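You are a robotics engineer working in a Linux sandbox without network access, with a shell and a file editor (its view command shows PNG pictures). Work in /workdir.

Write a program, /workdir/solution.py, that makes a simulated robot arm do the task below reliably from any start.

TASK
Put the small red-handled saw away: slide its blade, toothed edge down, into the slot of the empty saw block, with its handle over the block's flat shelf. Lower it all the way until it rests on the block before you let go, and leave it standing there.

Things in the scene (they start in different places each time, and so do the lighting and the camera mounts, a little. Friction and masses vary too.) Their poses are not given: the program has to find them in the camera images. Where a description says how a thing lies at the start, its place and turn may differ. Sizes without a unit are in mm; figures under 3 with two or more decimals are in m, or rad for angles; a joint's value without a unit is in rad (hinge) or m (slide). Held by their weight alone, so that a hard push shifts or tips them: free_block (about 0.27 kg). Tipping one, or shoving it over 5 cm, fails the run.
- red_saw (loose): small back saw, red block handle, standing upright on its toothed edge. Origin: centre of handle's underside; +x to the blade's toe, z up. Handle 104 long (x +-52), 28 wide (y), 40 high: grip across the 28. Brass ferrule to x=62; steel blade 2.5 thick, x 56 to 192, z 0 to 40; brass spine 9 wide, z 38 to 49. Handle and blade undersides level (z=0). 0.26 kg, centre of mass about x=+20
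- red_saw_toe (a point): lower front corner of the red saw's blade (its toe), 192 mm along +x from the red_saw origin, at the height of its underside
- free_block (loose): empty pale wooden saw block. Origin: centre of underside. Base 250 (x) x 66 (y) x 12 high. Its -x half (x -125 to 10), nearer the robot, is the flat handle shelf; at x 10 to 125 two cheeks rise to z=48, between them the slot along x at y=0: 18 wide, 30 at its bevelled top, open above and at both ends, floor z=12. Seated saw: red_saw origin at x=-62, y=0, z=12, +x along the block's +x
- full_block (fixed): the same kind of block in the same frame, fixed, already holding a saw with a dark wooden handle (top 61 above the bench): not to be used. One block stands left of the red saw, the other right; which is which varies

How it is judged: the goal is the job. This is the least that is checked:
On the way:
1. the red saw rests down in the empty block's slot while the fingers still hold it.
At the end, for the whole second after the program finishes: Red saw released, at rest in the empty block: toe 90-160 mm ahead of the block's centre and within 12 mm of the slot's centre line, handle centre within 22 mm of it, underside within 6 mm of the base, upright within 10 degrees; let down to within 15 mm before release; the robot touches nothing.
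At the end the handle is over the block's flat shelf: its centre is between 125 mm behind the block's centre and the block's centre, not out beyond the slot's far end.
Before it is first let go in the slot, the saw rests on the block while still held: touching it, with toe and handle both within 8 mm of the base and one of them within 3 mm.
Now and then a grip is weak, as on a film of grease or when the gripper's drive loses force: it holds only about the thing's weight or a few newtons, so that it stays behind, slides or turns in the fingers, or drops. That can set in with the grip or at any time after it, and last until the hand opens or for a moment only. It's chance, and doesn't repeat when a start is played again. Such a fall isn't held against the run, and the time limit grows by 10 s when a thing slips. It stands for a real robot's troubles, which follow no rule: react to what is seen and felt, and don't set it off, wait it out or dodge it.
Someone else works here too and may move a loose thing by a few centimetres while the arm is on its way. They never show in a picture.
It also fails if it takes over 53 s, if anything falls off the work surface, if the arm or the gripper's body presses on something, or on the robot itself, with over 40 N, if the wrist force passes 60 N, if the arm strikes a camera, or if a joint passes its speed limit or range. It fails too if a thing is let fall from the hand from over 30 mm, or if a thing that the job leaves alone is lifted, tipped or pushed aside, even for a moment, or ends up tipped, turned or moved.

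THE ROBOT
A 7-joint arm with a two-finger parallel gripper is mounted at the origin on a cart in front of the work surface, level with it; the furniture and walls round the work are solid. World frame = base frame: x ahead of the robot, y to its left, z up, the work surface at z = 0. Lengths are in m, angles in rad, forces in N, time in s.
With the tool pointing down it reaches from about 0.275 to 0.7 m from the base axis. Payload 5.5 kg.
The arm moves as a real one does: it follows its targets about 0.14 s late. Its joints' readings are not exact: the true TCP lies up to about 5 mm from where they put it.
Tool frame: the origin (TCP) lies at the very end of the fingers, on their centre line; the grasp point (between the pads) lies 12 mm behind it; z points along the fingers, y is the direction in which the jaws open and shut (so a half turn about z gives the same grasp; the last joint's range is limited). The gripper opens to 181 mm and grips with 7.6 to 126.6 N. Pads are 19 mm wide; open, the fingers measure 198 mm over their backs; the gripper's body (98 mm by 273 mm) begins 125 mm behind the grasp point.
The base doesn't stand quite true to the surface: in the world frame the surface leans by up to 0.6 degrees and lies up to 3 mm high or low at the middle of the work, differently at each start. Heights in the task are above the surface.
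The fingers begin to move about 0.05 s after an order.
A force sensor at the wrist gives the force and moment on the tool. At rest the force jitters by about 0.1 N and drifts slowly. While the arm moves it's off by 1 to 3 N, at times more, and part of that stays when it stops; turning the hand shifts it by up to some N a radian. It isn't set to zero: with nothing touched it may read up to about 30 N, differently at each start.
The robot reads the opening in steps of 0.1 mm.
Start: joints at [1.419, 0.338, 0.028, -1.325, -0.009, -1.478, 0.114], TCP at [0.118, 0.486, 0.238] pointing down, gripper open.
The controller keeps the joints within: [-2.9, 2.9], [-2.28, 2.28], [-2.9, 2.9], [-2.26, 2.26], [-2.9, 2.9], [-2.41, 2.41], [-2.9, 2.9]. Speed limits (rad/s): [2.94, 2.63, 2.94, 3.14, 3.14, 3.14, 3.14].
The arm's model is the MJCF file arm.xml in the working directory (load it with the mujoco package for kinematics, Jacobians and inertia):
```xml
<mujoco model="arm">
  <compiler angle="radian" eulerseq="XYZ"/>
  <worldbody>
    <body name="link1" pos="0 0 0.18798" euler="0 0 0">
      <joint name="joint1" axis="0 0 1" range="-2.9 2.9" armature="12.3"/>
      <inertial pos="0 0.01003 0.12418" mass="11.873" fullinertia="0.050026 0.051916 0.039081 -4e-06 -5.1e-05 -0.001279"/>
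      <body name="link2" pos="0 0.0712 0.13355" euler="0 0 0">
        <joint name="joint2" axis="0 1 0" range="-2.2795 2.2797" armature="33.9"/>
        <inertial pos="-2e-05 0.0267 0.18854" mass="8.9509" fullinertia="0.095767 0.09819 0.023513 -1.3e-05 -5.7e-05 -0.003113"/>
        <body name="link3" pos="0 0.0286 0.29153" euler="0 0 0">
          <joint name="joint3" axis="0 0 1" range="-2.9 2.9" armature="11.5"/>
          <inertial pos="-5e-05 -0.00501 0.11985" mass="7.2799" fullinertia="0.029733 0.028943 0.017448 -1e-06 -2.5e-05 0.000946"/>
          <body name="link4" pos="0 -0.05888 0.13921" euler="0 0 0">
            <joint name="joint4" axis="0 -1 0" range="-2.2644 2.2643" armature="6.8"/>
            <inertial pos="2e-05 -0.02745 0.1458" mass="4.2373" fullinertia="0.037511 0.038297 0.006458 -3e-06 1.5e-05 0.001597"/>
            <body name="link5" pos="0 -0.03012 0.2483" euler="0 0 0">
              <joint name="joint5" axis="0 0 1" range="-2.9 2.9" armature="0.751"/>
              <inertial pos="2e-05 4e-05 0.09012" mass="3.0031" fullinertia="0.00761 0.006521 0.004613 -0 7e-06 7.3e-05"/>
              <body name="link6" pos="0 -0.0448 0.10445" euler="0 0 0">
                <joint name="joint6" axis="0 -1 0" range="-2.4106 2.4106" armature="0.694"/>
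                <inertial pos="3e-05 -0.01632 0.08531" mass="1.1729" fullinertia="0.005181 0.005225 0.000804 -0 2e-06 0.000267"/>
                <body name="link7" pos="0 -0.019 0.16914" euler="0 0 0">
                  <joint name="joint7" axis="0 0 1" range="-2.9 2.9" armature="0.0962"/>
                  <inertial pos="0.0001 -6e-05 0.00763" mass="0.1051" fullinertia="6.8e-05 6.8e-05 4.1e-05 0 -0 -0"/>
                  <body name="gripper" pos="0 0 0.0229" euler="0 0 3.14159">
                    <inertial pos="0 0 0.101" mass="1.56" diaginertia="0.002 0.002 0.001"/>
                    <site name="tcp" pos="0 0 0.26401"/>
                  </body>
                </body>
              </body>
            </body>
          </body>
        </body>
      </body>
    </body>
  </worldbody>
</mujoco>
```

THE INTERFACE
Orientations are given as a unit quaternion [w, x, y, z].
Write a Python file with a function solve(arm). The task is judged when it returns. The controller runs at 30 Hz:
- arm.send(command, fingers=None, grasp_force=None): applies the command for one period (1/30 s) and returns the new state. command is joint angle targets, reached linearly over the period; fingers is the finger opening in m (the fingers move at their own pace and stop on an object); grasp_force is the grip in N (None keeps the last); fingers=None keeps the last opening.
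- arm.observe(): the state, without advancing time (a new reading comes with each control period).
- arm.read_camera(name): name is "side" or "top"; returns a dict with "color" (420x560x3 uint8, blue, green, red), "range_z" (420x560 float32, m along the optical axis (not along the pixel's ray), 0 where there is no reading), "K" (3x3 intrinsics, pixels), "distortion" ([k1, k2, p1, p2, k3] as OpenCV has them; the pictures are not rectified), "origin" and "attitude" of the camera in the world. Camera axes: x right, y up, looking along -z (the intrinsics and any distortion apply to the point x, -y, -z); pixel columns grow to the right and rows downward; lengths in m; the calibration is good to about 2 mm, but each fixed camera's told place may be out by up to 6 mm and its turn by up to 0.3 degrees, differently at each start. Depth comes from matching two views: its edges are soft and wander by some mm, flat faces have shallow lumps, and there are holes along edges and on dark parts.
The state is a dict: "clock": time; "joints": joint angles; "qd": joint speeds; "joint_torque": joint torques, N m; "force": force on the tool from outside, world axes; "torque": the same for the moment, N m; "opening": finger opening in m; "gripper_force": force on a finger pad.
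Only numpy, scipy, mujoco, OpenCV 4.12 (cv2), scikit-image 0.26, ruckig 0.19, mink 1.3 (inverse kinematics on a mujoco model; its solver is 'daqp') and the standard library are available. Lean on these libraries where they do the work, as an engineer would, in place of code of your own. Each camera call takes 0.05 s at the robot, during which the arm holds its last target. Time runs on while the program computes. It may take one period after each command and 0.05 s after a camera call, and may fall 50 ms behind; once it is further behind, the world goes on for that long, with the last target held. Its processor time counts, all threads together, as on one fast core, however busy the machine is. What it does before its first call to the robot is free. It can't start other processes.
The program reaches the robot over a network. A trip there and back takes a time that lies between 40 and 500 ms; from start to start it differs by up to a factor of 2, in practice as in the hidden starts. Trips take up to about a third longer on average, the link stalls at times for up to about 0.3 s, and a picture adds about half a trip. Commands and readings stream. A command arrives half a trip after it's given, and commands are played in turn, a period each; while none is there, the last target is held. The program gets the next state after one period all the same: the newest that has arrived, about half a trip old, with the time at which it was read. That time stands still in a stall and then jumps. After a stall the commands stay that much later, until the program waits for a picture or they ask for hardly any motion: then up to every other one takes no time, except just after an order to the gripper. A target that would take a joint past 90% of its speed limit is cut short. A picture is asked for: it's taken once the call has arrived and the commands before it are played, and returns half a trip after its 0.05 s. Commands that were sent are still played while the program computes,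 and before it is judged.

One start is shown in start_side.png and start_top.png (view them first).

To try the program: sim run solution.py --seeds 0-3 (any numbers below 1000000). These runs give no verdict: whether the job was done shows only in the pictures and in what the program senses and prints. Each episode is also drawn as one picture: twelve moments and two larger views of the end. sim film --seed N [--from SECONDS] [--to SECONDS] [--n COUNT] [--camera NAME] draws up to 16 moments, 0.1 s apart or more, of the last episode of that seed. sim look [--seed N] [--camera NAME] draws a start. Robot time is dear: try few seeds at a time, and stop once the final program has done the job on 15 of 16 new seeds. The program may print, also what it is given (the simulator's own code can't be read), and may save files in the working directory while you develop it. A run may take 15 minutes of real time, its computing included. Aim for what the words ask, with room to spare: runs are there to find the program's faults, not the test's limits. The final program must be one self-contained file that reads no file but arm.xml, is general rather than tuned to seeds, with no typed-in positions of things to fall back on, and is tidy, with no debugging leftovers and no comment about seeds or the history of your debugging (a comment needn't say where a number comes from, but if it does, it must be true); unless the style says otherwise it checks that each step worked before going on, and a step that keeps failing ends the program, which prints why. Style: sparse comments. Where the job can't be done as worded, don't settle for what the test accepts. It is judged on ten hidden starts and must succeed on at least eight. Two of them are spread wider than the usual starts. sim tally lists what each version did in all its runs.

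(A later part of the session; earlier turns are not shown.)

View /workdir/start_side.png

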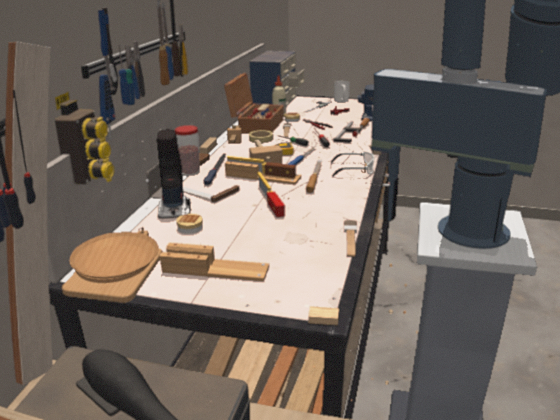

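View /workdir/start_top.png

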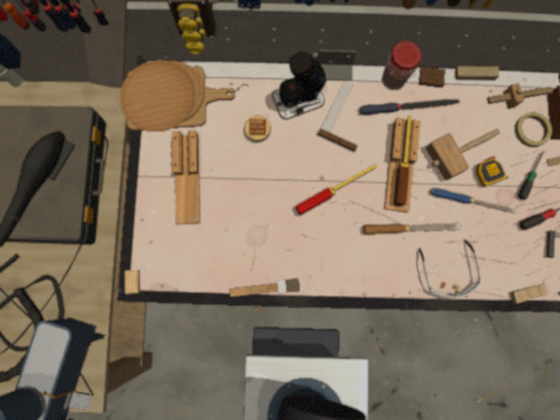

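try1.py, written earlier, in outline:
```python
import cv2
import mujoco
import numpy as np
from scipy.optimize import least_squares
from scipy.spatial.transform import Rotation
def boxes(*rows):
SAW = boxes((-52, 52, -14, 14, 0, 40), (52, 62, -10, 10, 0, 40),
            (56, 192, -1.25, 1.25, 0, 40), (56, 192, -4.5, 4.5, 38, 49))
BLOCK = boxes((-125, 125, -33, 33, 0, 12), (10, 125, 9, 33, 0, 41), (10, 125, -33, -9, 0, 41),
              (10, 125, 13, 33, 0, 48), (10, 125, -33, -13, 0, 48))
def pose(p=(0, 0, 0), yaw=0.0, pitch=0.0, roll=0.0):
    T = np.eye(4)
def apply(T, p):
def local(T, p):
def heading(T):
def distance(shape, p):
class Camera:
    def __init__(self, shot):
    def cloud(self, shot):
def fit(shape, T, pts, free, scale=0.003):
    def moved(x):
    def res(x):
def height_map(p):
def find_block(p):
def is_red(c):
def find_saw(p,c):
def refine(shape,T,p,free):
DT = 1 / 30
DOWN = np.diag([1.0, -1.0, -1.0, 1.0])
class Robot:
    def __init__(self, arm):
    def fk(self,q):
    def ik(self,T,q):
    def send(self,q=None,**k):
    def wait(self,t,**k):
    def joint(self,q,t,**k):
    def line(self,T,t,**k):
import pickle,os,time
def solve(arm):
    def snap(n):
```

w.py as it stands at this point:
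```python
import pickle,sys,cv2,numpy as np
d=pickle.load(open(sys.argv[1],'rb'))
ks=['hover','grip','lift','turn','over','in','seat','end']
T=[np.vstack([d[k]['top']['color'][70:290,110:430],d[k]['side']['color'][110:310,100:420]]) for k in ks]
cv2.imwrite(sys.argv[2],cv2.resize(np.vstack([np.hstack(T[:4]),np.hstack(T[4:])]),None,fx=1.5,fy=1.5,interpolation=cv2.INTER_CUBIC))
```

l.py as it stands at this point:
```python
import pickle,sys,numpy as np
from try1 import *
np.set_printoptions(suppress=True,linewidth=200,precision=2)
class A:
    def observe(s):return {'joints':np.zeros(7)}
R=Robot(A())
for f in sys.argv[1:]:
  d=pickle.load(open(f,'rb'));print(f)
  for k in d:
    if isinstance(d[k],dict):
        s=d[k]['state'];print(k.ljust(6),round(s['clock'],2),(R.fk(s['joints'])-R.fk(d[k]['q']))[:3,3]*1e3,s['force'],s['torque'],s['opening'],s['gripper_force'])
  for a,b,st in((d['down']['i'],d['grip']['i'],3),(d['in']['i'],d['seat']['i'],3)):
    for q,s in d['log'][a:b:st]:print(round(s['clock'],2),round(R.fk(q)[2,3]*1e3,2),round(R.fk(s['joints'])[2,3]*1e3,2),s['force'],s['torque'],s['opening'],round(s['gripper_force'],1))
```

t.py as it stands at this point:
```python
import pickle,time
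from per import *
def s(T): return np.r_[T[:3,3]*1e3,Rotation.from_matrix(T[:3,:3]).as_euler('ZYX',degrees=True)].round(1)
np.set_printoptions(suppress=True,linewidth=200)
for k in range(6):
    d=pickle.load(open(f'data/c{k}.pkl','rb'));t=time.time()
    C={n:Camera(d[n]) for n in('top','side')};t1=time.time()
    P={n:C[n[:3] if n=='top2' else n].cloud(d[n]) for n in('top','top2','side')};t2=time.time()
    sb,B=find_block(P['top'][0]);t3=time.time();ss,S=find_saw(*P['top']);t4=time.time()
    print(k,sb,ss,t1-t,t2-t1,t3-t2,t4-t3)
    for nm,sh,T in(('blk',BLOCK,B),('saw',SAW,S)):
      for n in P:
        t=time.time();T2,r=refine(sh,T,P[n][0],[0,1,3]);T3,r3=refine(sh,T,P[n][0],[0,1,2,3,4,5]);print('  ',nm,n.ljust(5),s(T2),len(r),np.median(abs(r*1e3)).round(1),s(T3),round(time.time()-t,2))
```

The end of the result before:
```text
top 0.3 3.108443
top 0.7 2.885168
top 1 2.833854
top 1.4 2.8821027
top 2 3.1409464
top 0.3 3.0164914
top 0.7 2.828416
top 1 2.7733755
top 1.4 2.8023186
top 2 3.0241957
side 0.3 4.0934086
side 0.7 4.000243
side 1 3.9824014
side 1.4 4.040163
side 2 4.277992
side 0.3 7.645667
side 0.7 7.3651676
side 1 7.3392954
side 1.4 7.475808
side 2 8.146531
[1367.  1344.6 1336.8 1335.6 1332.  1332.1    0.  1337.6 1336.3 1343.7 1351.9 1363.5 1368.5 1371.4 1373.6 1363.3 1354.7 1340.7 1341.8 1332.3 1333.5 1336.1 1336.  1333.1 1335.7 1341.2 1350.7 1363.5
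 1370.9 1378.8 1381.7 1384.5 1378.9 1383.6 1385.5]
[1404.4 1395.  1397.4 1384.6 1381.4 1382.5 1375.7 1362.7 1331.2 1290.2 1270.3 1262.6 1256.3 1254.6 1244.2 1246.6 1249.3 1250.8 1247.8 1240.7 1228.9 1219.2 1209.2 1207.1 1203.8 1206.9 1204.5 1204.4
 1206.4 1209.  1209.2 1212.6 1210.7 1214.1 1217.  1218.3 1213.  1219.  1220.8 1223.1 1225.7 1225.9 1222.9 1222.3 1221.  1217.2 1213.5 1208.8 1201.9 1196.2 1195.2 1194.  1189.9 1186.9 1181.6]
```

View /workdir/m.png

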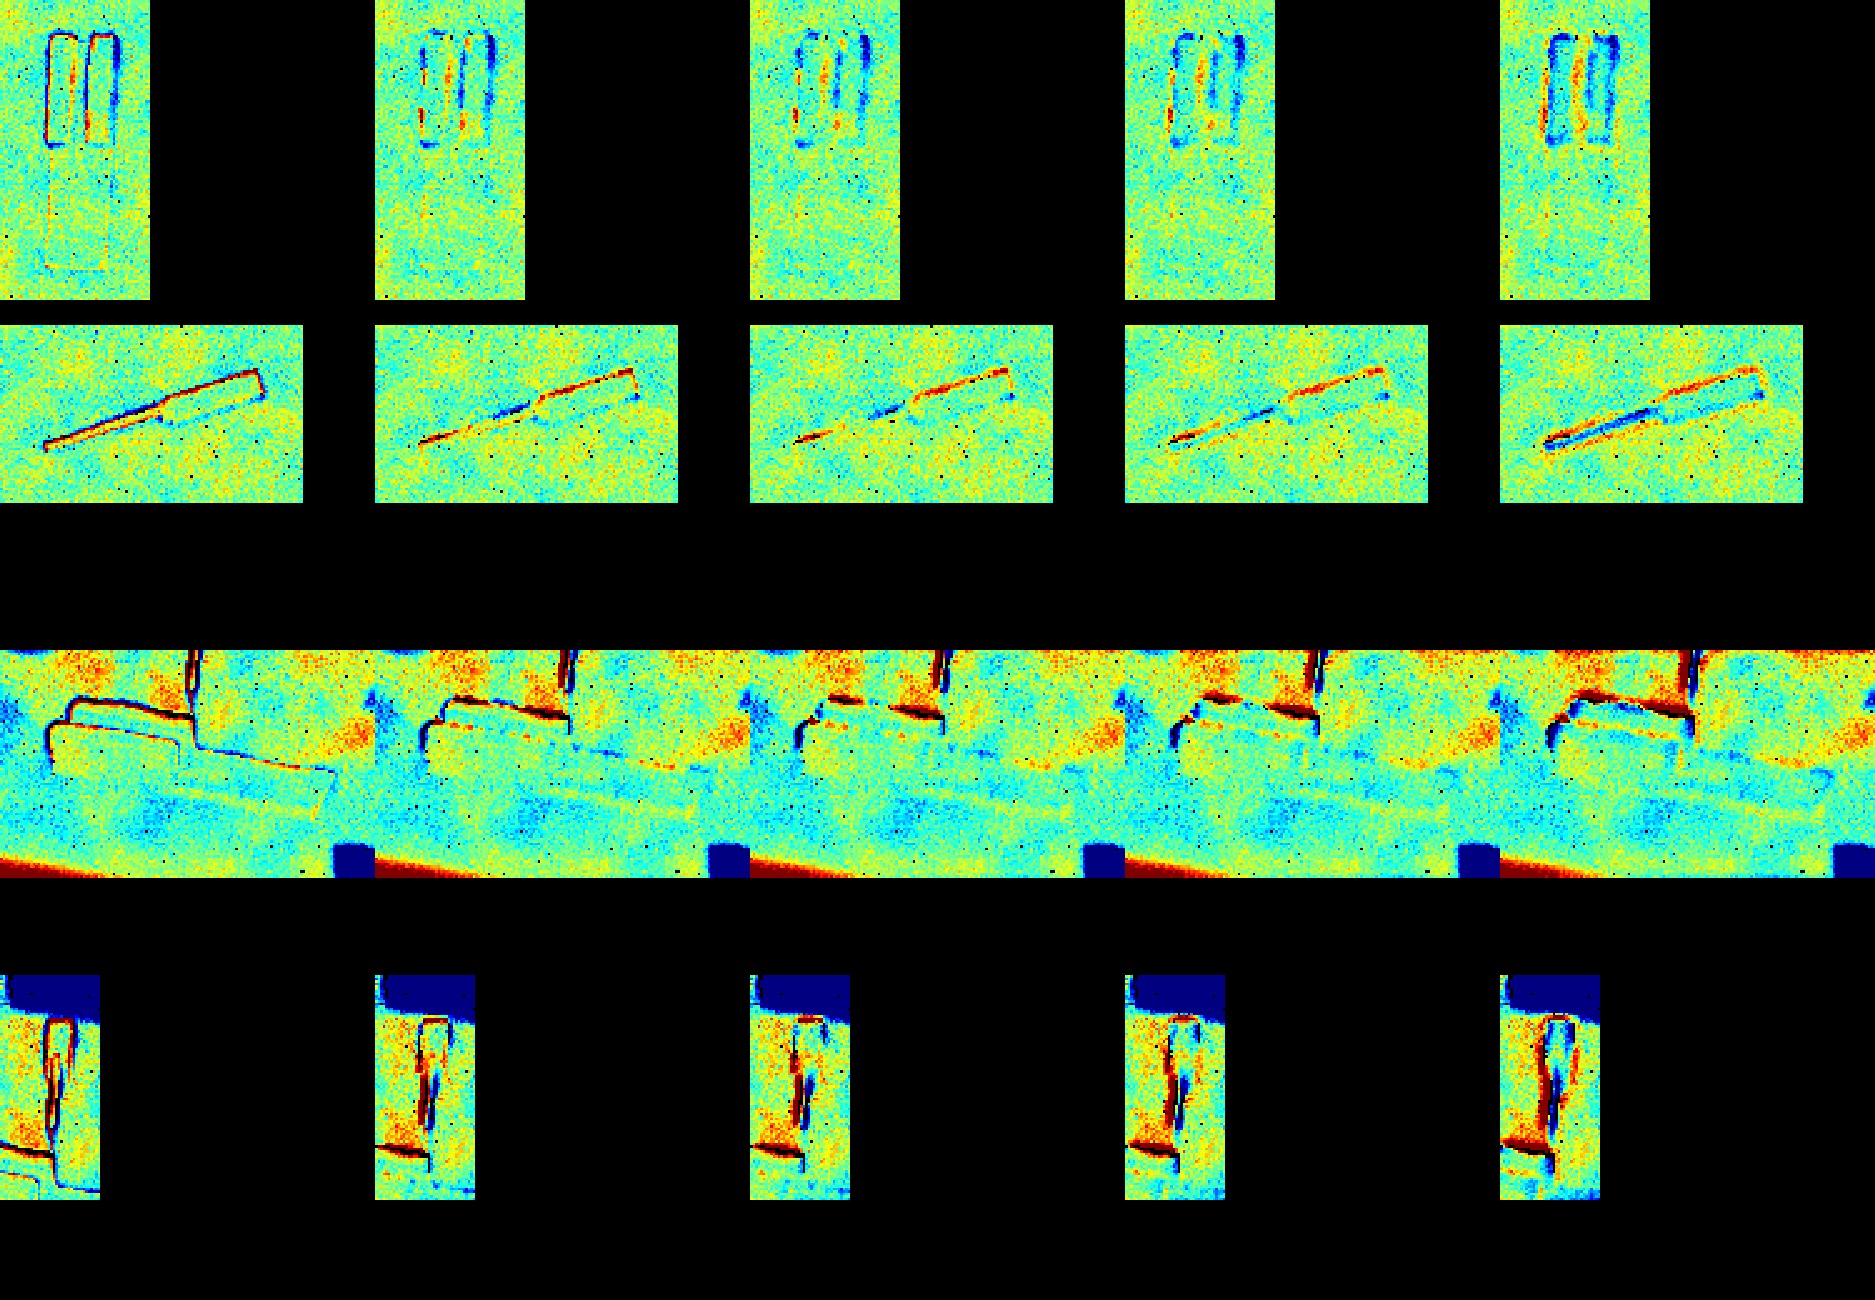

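```bash
cd /workdir; cat > p1.py <<'E'
"""Put the red saw away in the empty saw block.

Poses are 4x4 matrices in the bench frame: the world frame, levelled to the work surface.
"""
import itertools

import cv2
import mink
import mujoco
import numpy as np
from ruckig import InputParameter, Ruckig, Trajectory
from scipy.spatial.transform import Rotation

cv2.setNumThreads(1)


class Setback(Exception):
    """A step did not work."""


# Geometry

def pose(p=(0, 0, 0), yaw=0.0, pitch=0.0, roll=0.0):
    T = np.eye(4)
    T[:3, :3] = Rotation.from_euler("ZYX", [yaw, pitch, roll]).as_matrix()
    T[:3, 3] = p
    return T


def up(dz):
    return pose((0, 0, dz))


def about(point, T):
    return pose(point) @ T @ pose(-np.asarray(point))


def apply(T, p):
    return np.asarray(p) @ T[:3, :3].T + T[:3, 3]


def local(T, p):
    return (np.asarray(p) - T[:3, 3]) @ T[:3, :3]


def heading(T):
    return np.arctan2(T[1, 0], T[0, 0])


def wrap(angle):
    return (angle + np.pi) % (2 * np.pi) - np.pi


def grid(*axes):
    return np.array(list(itertools.product(*axes)), float)


def span(half, step):
    return np.arange(-round(half / step), round(half / step) + 1) * step


class Shape:
    """A union of boxes, each (x0, x1, y0, y1, z0, z1) in mm; the first may be red."""

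    def __init__(self, *boxes, red=False, pitch=0.011):
        b = np.array(boxes, float).reshape(-1, 3, 2) / 1000
        self.lo, self.hi = b[..., 0], b[..., 1]
        self.corners = np.vstack([grid(*box) for box in b])
        points, normals, areas, index = [], [], [], []
        for i, axis, side in itertools.product(range(len(b)), range(3), range(2)):
            size = self.hi[i] - self.lo[i]
            n = np.maximum(np.round(size / pitch), 1)
            ticks = [self.lo[i, k] + (np.arange(n[k]) + 0.5) * size[k] / n[k] for k in range(3)]
            ticks[axis] = [b[i, axis, side]]
            normal = np.eye(3)[axis] * (2 * side - 1)
            face = grid(*ticks)
            area = size.prod() / size[axis] / len(face)
            for p in face[self.distance(face + 0.001 * normal) > 0.0005]:
                points.append(p), normals.append(normal), areas.append(area), index.append(i)
        self.points, self.normals, self.areas = map(np.array, (points, normals, areas))
        self.red = red & (np.array(index) == 0)

    def distance(self, p):
        gap = np.maximum(self.lo - p[:, None], p[:, None] - self.hi)
        return np.linalg.norm(np.maximum(gap, 0), axis=2).min(1)

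    def cast(self, T, origin, rays, grow=0.0):
        """Depth at which each ray (3 x n) meets the shape, inf where it misses."""
        o = local(T, origin)
        inverse = 1 / (T[:3, :3].T.astype(np.float32) @ rays + 1e-12)
        a = (self.lo - grow - o).astype(np.float32)[:, :, None] * inverse
        b = (self.hi + grow - o).astype(np.float32)[:, :, None] * inverse
        enter, leave = np.minimum(a, b).max(1), np.maximum(a, b).min(1)
        return np.where(enter < leave, enter, np.inf).min(0)


SAW = Shape((-52, 52, -14, 14, 0, 40), (52, 62, -11, 11, 0, 42),
            (56, 192, -1.25, 1.25, 0, 40), (56, 192, -4.5, 4.5, 38, 49), red=True)
BLOCK = Shape((-125, 125, -33, 33, 0, 12), (10, 125, 9, 33, 12, 41), (10, 125, -33, -9, 12, 41),
              (10, 125, 13, 33, 41, 48), (10, 125, -33, -13, 41, 48), pitch=0.014)
BODY = Shape((-49, 49, -137, 137, -245, -137), pitch=0.05)
TOE = np.array([0.192, 0, 0])
HANDLE = np.array([0, 0, 0.02])
BALANCE = np.array([0.02, 0, 0.024])


def fingers(opening):
    y = opening * 500
    return Shape((-11, 11, y, y + 10, -137, 0), (-11, 11, -y - 10, -y, -137, 0), pitch=0.05)


# Perception

class Camera:
    """A fixed camera, rectified, with its pose levelled to the bench that it sees."""

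    def __init__(self, shot):
        self.K = np.array(shot["K"])
        self.size = h, w = shot["range_z"].shape
        self.maps = cv2.initUndistortRectifyMap(self.K, np.array(shot["distortion"]), None, self.K,
                                                (w, h), cv2.CV_32FC1)
        self.T = pose(shot["origin"])
        self.T[:3, :3] = Rotation.from_quat(shot["attitude"], scalar_first=True).as_matrix() * [1, -1, -1]
        v, u = np.mgrid[:h, :w]
        self.pixel_rays = np.dstack([u, v, np.ones_like(u)]) @ np.linalg.inv(self.K).T

        p = View(self, shot).cloud()[0]
        p = p[(abs(p[:, 2]) < 0.025) & (np.hypot(p[:, 0], p[:, 1]) < 0.8)][::3]
        self.middle = np.r_[np.median(p[:, :2], axis=0), 0]
        A = np.c_[p[:, :2] - self.middle[:2], np.ones(len(p))]
        flat = abs(p[:, 2] - np.median(p[:, 2])) < 0.01
        for tolerance in (0.006, 0.004, 0.004, 0.004):
            plane = np.linalg.lstsq(A[flat], p[flat, 2], rcond=None)[0]
            flat = abs(A @ plane - p[:, 2]) < tolerance
        self.lean = pose(pitch=-plane[0], roll=plane[1])
        self.T = about(self.middle, self.lean.T) @ up(-plane[2]) @ self.T

    def project(self, p):
        """Pixel column, row and depth of points."""
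        q = local(self.T, p) @ self.K.T
        return q[..., 0] / q[..., 2], q[..., 1] / q[..., 2], q[..., 2]


class View:
    """One picture: its depth and where it is red."""

    def __init__(self, camera, shot):
        self.camera = camera
        self.depth = cv2.remap(shot["range_z"], *camera.maps, cv2.INTER_NEAREST)
        b, g, r = cv2.split(cv2.remap(shot["color"], *camera.maps, cv2.INTER_LINEAR).astype(np.float32))
        self.red = (r > 2.2 * np.maximum(g, b)) & (r > 45)

    def cloud(self):
        """Points within the arm's reach, and which of them are red."""
        p = apply(self.camera.T, self.camera.pixel_rays * self.depth[..., None])
        keep = (self.depth > 0) & (p[..., 2] > -0.03) & (p[..., 0] > 0.2) & (np.hypot(p[..., 0], p[..., 1]) < 1.0)
        return p[keep], self.red[keep]


def agreement(views, shape, T, shifts=np.zeros((1, 3)), tolerance=0.011):
    """For each shift of T: share of the facing surface that is seen there, less what is seen through."""
    p, n = apply(T, shape.points), shape.normals @ T[:3, :3].T
    score, total = 0.0, 0.0
    for view in views:
        sight = view.camera.T[:3, 3] - p
        facing = (n * sight).sum(1) / np.linalg.norm(sight, axis=1)
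        keep = facing > 0.25
        weight = (facing * shape.areas)[keep].astype(np.float32)
        to_image = view.camera.T[:3, :3] @ view.camera.K.T
        base = ((p[keep] - view.camera.T[:3, 3]) @ to_image).astype(np.float32)
        step = (shifts @ to_image).astype(np.float32)
        u, v, z = (step[:, k, None] + base[:, k] for k in range(3))
        h, w = view.camera.size
        pixel = np.clip(v / z + 0.5, 0, h - 1).astype(np.int32) * w + np.clip(u / z + 0.5, 0, w - 1).astype(np.int32)
        error = (view.depth.take(pixel) - z) / tolerance
        match = np.maximum(1 - (error / 1.5) ** 2, 0)
        if shape.red.any():
            match *= np.where(view.red.take(pixel) == shape.red[keep], np.float32(1), np.float32(0.2))
        score = score + (match - 0.5 * np.clip(error - 1, 0, 1)) @ weight
        total += weight.sum()
    return score / total


def search(views, shape, candidates, shifts):
    """The candidate pose and shift that agree best with the pictures."""
    best, best_score = None, -np.inf
    for T in candidates:
        scores = agreement(views, shape, T, shifts)
        if scores.max() > best_score:
            best, best_score = pose(shifts[scores.argmax()]) @ T, scores.max()
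    return best


class Patch:
    """The pixels of a view round one object, for comparing with a rendering of it."""

    def __init__(self, view, shape, T, others, hidden):
        camera = view.camera
        u, v, _ = camera.project(apply(T, shape.corners))
        h, w = camera.size
        window = np.s_[int(np.clip(v.min() - 9, 0, h - 3)):int(np.clip(v.max() + 10, 3, h)),
                       int(np.clip(u.min() - 9, 0, w - 3)):int(np.clip(u.max() + 10, 3, w))]
        self.shape, self.origin, self.depth = shape, camera.T[:3, 3], view.depth[window]
        rays = (camera.T[:3, :3] @ camera.pixel_rays[window].reshape(-1, 3).T).astype(np.float32)
        self.background = (-self.origin[2] / rays[2]).astype(np.float32)
        for other, at in others:
            self.background = np.minimum(self.background, other.cast(at, self.origin, rays))
        self.near = np.isfinite(shape.cast(T, self.origin, rays, grow=0.009))
        self.rays = np.ascontiguousarray(rays[:, self.near])
        self.used = self.near & (self.depth.ravel() > 0)
        for other, at in hidden:
            self.used &= other.cast(at, self.origin, rays, grow=0.006) > shape.cast(T, self.origin, rays, grow=0.001) - 1e-6
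        self.seen = self.depth.ravel()[self.used]

    def render(self, T):
        z = self.background.copy()
        z[self.near] = np.minimum(z[self.near], self.shape.cast(T, self.origin, self.rays))
        return cv2.GaussianBlur(z.reshape(self.depth.shape), (5, 5), 1.0)

    def predict(self, T):
        return self.render(T).ravel()[self.used]

    def noise(self, T):
        slope = np.hypot(*np.gradient(self.render(T))).ravel()[self.used]
        return np.hypot(0.004, 0.8 * slope)


FLAT, HELD, FREE = [0, 1, 3], [0, 1, 2, 4], [0, 1, 2, 3, 4, 5]


def refine(views, shape, T, axes, others=(), hidden=()):
    """Robust Gauss-Newton fit of rendered to measured depth over some of x, y, z, yaw, pitch, roll."""
    centre = shape.points.mean(0)
    unit = np.array([0.0015, 0.0015, 0.0015, 0.02, 0.02, 0.05])

    def nudge(x):
        step = np.zeros(6)
        step[axes] = x * unit[axes]
        return about(centre, pose(step[:3], *step[3:]))

    probes = [(nudge(e), nudge(-e)) for e in np.eye(len(axes))]
    patches = [Patch(view, shape, T, others, hidden) for view in views]
    for _ in range(7):
        H, g = 3.0 * np.eye(len(axes)), np.zeros(len(axes))
        for patch in patches:
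            noise = patch.noise(T)
            r = (patch.seen - patch.predict(T)) / noise
            J = np.array([patch.predict(T @ a) - patch.predict(T @ b) for a, b in probes]) / (2 * noise)
            weight = 1 / (1 + (r / 3) ** 2) ** 2
            H += (J * weight) @ J.T
            g += (J * weight) @ r
        x = np.clip(1.3 * np.linalg.solve(H, g), -2, 2)
        T = T @ nudge(x)
        if abs(x).max() < 0.12:
            break
    return T


def find_block(views):
    p = views[0].cloud()[0]
    tops = p[abs(p[:, 2] - 0.048) < 0.005] * [1, 1, 0]
    tops = np.unique(np.round(tops / 0.007), axis=0) * 0.007
    turns = [pose(yaw=a) @ pose((-0.068, -0.024, 0)) for a in span(1.3, 0.1)]
    return track(views[:1], BLOCK, search(views[:1], BLOCK, turns, tops), reach=0.012)


def find_saw(views, rolls):
    """Try the saw both ways round on every red patch of the top view."""
    p, red = views[0].cloud()
    p = p[red & (p[:, 2] < 0.13)]
    cells = ((p[:, :2] + 1) / 0.008).astype(int)
    image = np.zeros((251, 251), np.uint8)
    image[tuple(cells.T)] = 1
    labels = cv2.connectedComponents(image)[1][tuple(cells.T)]
    candidates = []
    for label in np.flatnonzero(np.bincount(labels, minlength=1) > 60):
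        blob = p[labels == label]
        middle = blob.mean(0)
        axis = np.linalg.svd(blob - middle, full_matrices=False)[2][0]
        for (x, y, z), roll, turn in itertools.product((axis, -axis), rolls, span(0.05, 0.05)):
            candidates.append(pose(middle - [0, 0, 0.016], np.arctan2(y, x) + turn, -np.arcsin(z), roll) @ pose(-HANDLE))
    if not candidates:
        raise Setback("no red handle in sight")
    return search(views[:1], SAW, candidates, grid(span(0.008, 0.004), span(0.008, 0.004), span(0.008, 0.004)))


def track(views, shape, T, reach=0.06, others=(), hidden=()):
    """Pose of a thing standing on the bench within `reach` of T."""
    centre = apply(T, shape.points.mean(0))
    turns = [about(centre, pose(yaw=a)) @ T for a in span(7 * reach, 0.06)]
    T = search(views, shape, turns, grid(span(reach, 0.005), span(reach, 0.005), [0]))
    return refine(views, shape, T, FLAT, others, hidden)
E
cat > t.py <<'E'
import pickle,time,sys
from p1 import *
import try1
class A:
    def observe(s):return {'joints':np.zeros(7)}
RB=try1.Robot(A())
def s(T): return np.r_[T[:3,3]*1e3,Rotation.from_matrix(T[:3,:3]).as_euler('ZYX',degrees=True)].round(1)
np.set_printoptions(suppress=True,linewidth=200,precision=2)
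N=('top','side')
if __name__=='__main__':
 for k in range(6):
    d=pickle.load(open(f'data/c{k}.pkl','rb'));t=time.time()
    C={n:Camera(d[n]) for n in N};t1=time.time()
    V=[View(C[n],d[n]) for n in N];V2=View(C['top'],d['top2']);t2=time.time()
    B=find_block(V);t3=time.time();S=find_saw(V,[0,1.57,-1.57,.7,-.7]);t4=time.time()
    print(k,np.diff([t,t1,t2,t3,t4]),s(S),s(refine(V[:1],SAW,S,FREE)))
    S=pose(S[:3,3]*[1,1,0],heading(S))
    for nm,sh,T in(('blk',BLOCK,B),('saw',SAW,S)):
      for v in (V[0],V2,V[1]):
        t=time.time();T2=track([v],sh,T,.015);print('  ',nm,s(T2),agreement([v],sh,T2),round(time.time()-t,2))
 for f in ('r1973','r819','r36'):
    d=pickle.load(open(f'data/{f}.pkl','rb'));C={n:Camera(d['start'][n]) for n in N}
    B=d['B'];S=d['S'];print(f,s(S),s(B))
    for k in('start','hover','down','grip','lift','turn','over','in','seat','end'):
        V=[View(C[n],d[k][n]) for n in N];F=RB.fk(d[k]['q']);hid=[(fingers(d[k]['state']['opening']),F),(BODY,F)]
        t=time.time()
        if k in('start','hover','down','grip'):
            S2=track(V[1:],SAW,S,hidden=hid);print(k.ljust(6),s(S2),agreement(V[1:],SAW,S2),round(time.time()-t,2))
            if k=='grip':X=np.linalg.inv(F)@S2;X=try1.DOWN@pose((-(try1.DOWN@X)[0,3]*-1,0,-.012))
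        else:
            if k!='end':P=F@X
            B2=track(V[1:],BLOCK,B,hidden=hid+[(SAW,P)]);t1=time.time()
            S2=search(V[1:],SAW,[P],grid(*[span(.012,.004)]*3));S2=refine(V[1:],SAW,S2,HELD,[(BLOCK,B2)],hid)
            print(k.ljust(6),s(B2),agreement(V[1:],BLOCK,B2),'hand',s(np.linalg.inv(P)@S2),agreement(V[1:],SAW,S2),'rel',s(np.linalg.inv(B2)@S2),round(t1-t,2),round(time.time()-t1,2))
E
OMP_NUM_THREADS=1 python t.py
```

```text
0 [0.08 0.01 0.05 0.02] [599.6  84.3  -4.8 105.2  -2.4  -0. ] [605.5  81.9  -0.4 105.7   1.   -0.9]
   blk [522.8 363.5   0.   -2.9   0.    0. ] [0.91] 0.01
   blk [523.1 363.1  -0.   -3.    0.    0. ] [0.95] 0.01
   blk [524.8 364.6   0.   -3.5   0.    0. ] [0.77] 0.01
   saw [604.8  82.5   0.  105.8   0.    0. ] [0.74] 0.01
   saw [603.9  82.5   0.  105.7   0.    0. ] [0.69] 0.01
   saw [604.8  78.8  -0.  105.1   0.    0. ] [0.48] 0.0
1 [0.06 0.01 0.04 0.02] [440.5 196.3  -2.5 -79.   -1.2   0. ] [442.1 198.7  -1.2 -79.3   1.2  -0.5]
   blk [584.7 -70.9   0.   19.3   0.    0. ] [0.94] 0.01
   blk [585.  -71.3   0.   18.4   0.    0. ] [0.96] 0.01
   blk [587.  -81.9   0.   18.3   0.    0. ] [0.61] 0.01
   saw [442.4 198.1   0.  -79.4   0.    0. ] [0.74] 0.0
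   saw [443.1 196.8  -0.  -79.6   0.    0. ] [0.8] 0.0
   saw [443.4 186.5   0.  -79.2   0.    0. ] [0.56] 0.01
2 [0.05 0.01 0.04 0.03] [ 589.9 -101.    -6.9   72.    -2.4    0. ] [ 589.1 -102.2   -1.4   70.8   -0.3   -1. ]
   blk [641.3 313.8  -0.   -3.7   0.    0. ] [0.93] 0.01
   blk [640.9 314.    0.   -3.6   0.    0. ] [0.93] 0.01
   blk [647.  312.6   0.   -4.    0.    0. ] [0.76] 0.01
   saw [ 588.4 -102.1    0.    70.8    0.     0. ] [0.88] 0.01
   saw [ 589.2 -100.8   -0.    70.9    0.     0. ] [0.84] 0.0
   saw [ 597.4 -106.8    0.    72.3    0.     0. ] [0.56] 0.01
3 [0.05 0.01 0.04 0.02] [506.6   4.2   0.6  -4.   -1.1   0. ] [508.6   4.6   1.4  -3.9   0.4   1.3]
   blk [ 552.2 -182.2    0.     9.5    0.     0. ] [0.91] 0.01
   blk [ 551.4 -182.7   -0.    10.1    0.     0. ] [0.92] 0.01
   blk [ 549.4 -174.     0.     9.3    0.     0. ] [0.56] 0.01
   saw [508.6   3.9   0.   -4.    0.    0. ] [0.93] 0.0
   saw [507.    4.    0.   -3.7   0.    0. ] [0.89] 0.0
   saw [506.2  10.9   0.   -4.7   0.    0. ] [0.7] 0.01
4 [0.07 0.01 0.06 0.03] [479.7 140.3  -1.7 -83.   -2.1   0. ] [482.2 139.3  -0.5 -82.3  -0.3   1.4]
   blk [ 562.2 -125.8    0.     1.7    0.     0. ] [0.96] 0.01
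   blk [ 562.4 -125.9    0.     1.4    0.     0. ] [0.97] 0.01
   blk [ 559.4 -122.8    0.     1.1    0.     0. ] [0.61] 0.01
   saw [481.5 139.5   0.  -82.4   0.    0. ] [0.9] 0.01
   saw [481.1 140.3   0.  -82.2   0.    0. ] [0.86] 0.01
   saw [481.9 140.4  -0.  -83.6   0.    0. ] [0.49] 0.01
5 [0.06 0.01 0.06 0.04] [428.  -87.8  -5.4  70.5   1.5   0. ] [432.1 -84.3  -0.3  70.5   1.1  -1.3]
   blk [617.8 174.3  -0.    4.5   0.    0. ] [0.96] 0.0
   blk [616.8 174.    0.    4.5   0.    0. ] [0.92] 0.01
   blk [615.6 180.2   0.    4.4   0.    0. ] [0.7] 0.01
   saw [431.6 -83.8   0.   70.7   0.    0. ] [0.75] 0.01
   saw [431.5 -84.    0.   71.3   0.    0. ] [0.67] 0.01
   saw [426.8 -72.8   0.   70.9   0.    0. ] [0.6] 0.01
r1973 [443.7 197.3   0.  -78.7   0.    0. ] [586.2 -71.    0.   19.5   0.    0. ]
start  [443.9 187.    0.  -79.3   0.    0. ] [0.56] 0.02
hover  [445.8 186.1   0.  -79.8   0.    0. ] [0.43] 0.02
down   [444.5 186.7   0.  -79.5   0.    0. ] [0.61] 0.02
grip   [446.7 186.6   0.  -80.4   0.    0. ] [0.67] 0.03
lift   [586.7 -83.4   0.   18.8   0.    0. ] [0.46] hand [ 0.5  0.2  1.9  0.  -0.8 -0. ] [0.57] rel [-46.  300.3  81.9 -97.6  -0.8  -0. ] 0.03 0.01
turn   [584.7 -80.7  -0.   16.2   0.    0. ] [0.33] hand [-2.8 -4.3 -2.   0.  -1.7 -0. ] [0.63] rel [-71.2 281.5  78.    3.3  -1.7   0. ] 0.02 0.01
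over   [587.6 -82.4  -0.   18.5   0.    0. ] [0.64] hand [-5.7 -4.3  0.9 -0.  -0.9 -0. ] [0.5] rel [-58.2   5.9  74.9   0.9  -0.9  -0. ] 0.02 0.01
in     [587.8 -82.7   0.   18.6   0.    0. ] [0.55] hand [-5.5 -7.2  0.9 -0.   0.8 -0. ] [0.5] rel [-58.    3.4  24.9   0.9   0.8   0. ] 0.02 0.01
seat   [588.2 -83.    0.   18.9   0.    0. ] [0.5] hand [-0.9 -6.2  2.7  0.  -0.1 -0. ] [0.51] rel [-53.7   5.2  12.7   0.6  -0.1   0. ] 0.02 0.01
end    [587.6 -83.1   0.   18.1   0.    0. ] [0.54] hand [-2.4 -7.3  1.7 -0.   0.6 -0. ] [0.53] rel [-54.6   3.2  11.7   1.4   0.6   0. ] 0.02 0.01
r819 [605.9  81.9   0.  106.2   0.    0. ] [522.8 364.5   0.   -2.9   0.    0. ]
start  [605.1  78.4   0.  105.1   0.    0. ] [0.45] 0.02
hover  [621.1  75.3   0.  105.4   0.    0. ] [0.61] 0.02
down   [622.5  70.8  -0.  105.8   0.    0. ] [0.35] 0.02
grip   [620.3  72.3  -0.  105.9   0.    0. ] [0.48] 0.02
lift   [523.8 364.4   0.   -3.3   0.    0. ] [0.75] hand [ -3.2 -12.6   0.3   0.    0.6   0. ] [0.36] rel [ 115.7 -288.6   80.3  109.5    0.6   -0. ] 0.02 0.01
turn   [524.7 364.8   0.   -3.7   0.    0. ] [0.75] hand [10.1  4.6  0.1  0.  -1.2 -0. ] [0.54] rel [  69.1 -254.    80.1    0.7   -1.2   -0. ] 0.02 0.01
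over   [525.3 364.6   0.   -3.7   0.    0. ] [0.81] hand [ 9.8  6.6 -2.6 -0.  -1.8 -0. ] [0.67] rel [-72.1   5.3  71.4   0.8  -1.8  -0. ] 0.02 0.01
in     [524.4 364.5   0.   -3.9   0.    0. ] [0.53] hand [ 8.6  6.  -2.8  0.  -0.5  0. ] [0.58] rel [-72.4   4.7  21.2   1.   -0.5   0. ] 0.02 0.01
seat   [523.9 364.5   0.   -4.    0.    0. ] [0.52] hand [11.3  5.8 -3.4  0.  -0.5 -0. ] [0.51] rel [-69.2   4.5   9.5   1.1  -0.5   0. ] 0.02 0.01
end    [524.2 363.9   0.   -4.2   0.    0. ] [0.53] hand [10.6  6.2 -1.4 -0.  -0.1 -0. ] [0.62] rel [-70.3   5.2  11.5   1.2  -0.1   0. ] 0.02 0.01
r36 [509.8   3.7   0.   -3.1   0.    0. ] [ 553.4 -182.8    0.     9.1    0.     0. ]
start  [507.3  10.6  -0.   -4.7   0.    0. ] [0.71] 0.02
hover  [494.1  33.4   0.   -4.9   0.    0. ] [0.71] 0.02
down   [493.5  32.7   0.   -5.1   0.    0. ] [0.67] 0.02
grip   [489.4  14.    0.  -12.    0.    0. ] [0.65] 0.02
lift   [ 552.9 -172.4    0.     8.1    0.     0. ] [0.18] hand [ 8.4 -6.7 -5.6  0.  -3.9 -0. ] [0.33] rel [-31.3 176.3  74.4 -11.2  -3.9   0. ] 0.02 0.01
turn   [ 554.3 -170.1    0.     8.5    0.     0. ] [0.21] hand [-1.8 -5.3 -4.9  0.  -3.4 -0. ] [0.4] rel [-41.4 168.8  75.1   0.6  -3.4   0. ] 0.02 0.01
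over   [ 550.8 -172.6    0.     8.9    0.     0. ] [0.65] hand [ 4.2 -7.1 -5.9  0.  -4.   0. ] [0.32] rel [-81.7 -17.7  68.1   0.2  -4.   -0. ] 0.02 0.01
in     [ 551.5 -178.2    0.     7.3    0.     0. ] [0.59] hand [ 2.1 -0.2 -0.8 -0.  -1.9  0. ] [0.57] rel [-83.4  -7.5  23.2   1.7  -1.9   0. ] 0.02 0.01
seat   [ 550.3 -177.3   -0.     6.7    0.     0. ] [0.58] hand [ 2.5  1.7  1.4  0.  -0.2  0. ] [0.49] rel [-81.9  -7.6  11.    2.4  -0.2   0. ] 0.02 0.01
end    [ 550.1 -177.3    0.     6.3    0.     0. ] [0.55] hand [ 2.5  1.7  1.7 -0.  -0.5  0. ] [0.44] rel [-81.7  -8.1  11.2   2.7  -0.5   0. ] 0.02 0.01
```

```bash
cd /workdir; python w.py data/r36.pkl m.png; python l.py data/r36.pkl | head -24; cat >> t.py <<'E'
 print()
 for k in ('lift','turn','over','in','end'):
    V=[View(C[n],d[k][n]) for n in N];F=RB.fk(d[k]['q']);hid=[(fingers(d[k]['state']['opening']),F),(BODY,F)]
    if k!='end':P=F@X
    S2=search(V[1:],SAW,[P@pose(yaw=a,roll=r) for a in span(.2,.04) for r in span(.3,.15)],grid(*[span(.02,.004)]*3));S2=refine(V[1:],SAW,S2,FREE,[],hid);print(k,s(np.linalg.inv(P)@S2),agreement(V[1:],SAW,S2))
E
python t.py | tail -5
```

View /workdir/m.png

```text
data/r36.pkl
start  0.61 [0. 0. 0.] [2.56 0.1  0.69] [ 0.01 -0.04 -0.03] 0.180844 0.0
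hover  4.67 [ 0.01  0.12 -0.  ] [ 2.38 -1.42  0.36] [-0.01 -0.03 -0.01] 0.08004 0.0
down   6.88 [0.1  0.09 0.12] [ 2.61 -1.29  0.63] [-0.01 -0.04 -0.01] 0.08004 0.0
grip   8.59 [ 0.08 -0.01  0.1 ] [ 2.71 -1.29 -1.82] [ 0.04 -0.04  0.  ] 0.029116 48.2856032024074
lift   10.82 [-0.09 -0.03 -0.23] [ 2.77 -1.6  -2.58] [-0.02 -0.07 -0.  ] 0.029116 48.26832563496282
turn   13.82 [ 0.12 -0.01  0.24] [ 2.57 -1.46 -2.91] [-0.01 -0.08 -0.01] 0.029116 48.26870214623341
over   17.04 [-0.12 -0.08  0.  ] [ 2.38 -1.35 -2.67] [ 0.02 -0.09 -0.01] 0.029116 48.268240384131786
in     19.77 [0.19 0.17 0.09] [ 2.94 -1.05 -2.63] [ 0.01 -0.09 -0.01] 0.027956 49.51920552407728
seat   23.98 [ 0.13 -0.49  1.57] [-2.49  4.02 37.62] [ 1.54  1.81 -0.01] 0.027956 49.56564002591598
open   25.4 [-0.34 -0.31 -0.22] [ 2.82 -1.18  0.18] [ 0.   -0.04 -0.02] 0.069948 0.0
end    27.41 [-0.24 -0.43 -0.  ] [ 2.66 -1.5  -0.08] [-0.   -0.04 -0.01] 0.069948 0.0
6.91 12.0 12.12 [ 2.71 -1.46  0.71] [-0.   -0.03 -0.  ] 0.08004 0.0
7.01 12.0 12.11 [ 2.68 -1.36  0.41] [-0.   -0.03  0.  ] 0.08004 0.0
7.11 12.0 12.11 [ 2.62 -1.29  0.59] [-0.01 -0.04 -0.01] 0.08004 0.0
7.21 12.0 12.11 [ 2.94 -0.03  0.19] [ 0.19 -0.07 -0.01] 0.066584 0.3
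7.31 12.0 12.11 [ 2.9  -0.88 -0.12] [ 0.14 -0.07 -0.01] 0.045704 0.2
7.4 12.0 12.11 [ 2.65 -2.67 -1.35] [-0.22 -0.03 -0.  ] 0.029116 48.3
7.51 12.0 12.11 [ 2.52 -1.28 -1.9 ] [ 0.04 -0.03 -0.  ] 0.029116 48.3
7.6 12.0 12.11 [ 2.59 -1.28 -1.54] [ 0.06 -0.04 -0.01] 0.029116 48.3
7.7 12.0 12.1 [ 2.59 -1.31 -1.66] [ 0.05 -0.04 -0.02] 0.029116 48.3
7.81 12.0 12.1 [ 2.43 -1.3  -1.62] [ 0.05 -0.03 -0.  ] 0.029116 48.3
8.59 12.0 12.1 [ 2.71 -1.29 -1.82] [ 0.04 -0.04  0.  ] 0.029116 48.3
19.8 35.84 36.1 [ 2.74 -1.13 -2.73] [ 0.02 -0.09 -0.  ] 0.027956 49.5
lift [ 3.7  7.6 -1.1 -8.3 -0.7 -1.3] [0.59]
turn [ 1.5  7.  -1.  -7.5 -1.  -1.6] [0.59]
over [ 3.6  4.  -2.5 -7.6 -1.7 -3.3] [0.48]
in [ 2.   8.   0.3 -0.8 -0.7 13.6] [0.65]
end [  3.7  11.  -19.1   9.8  -0.1   9.8] [0.58]
```

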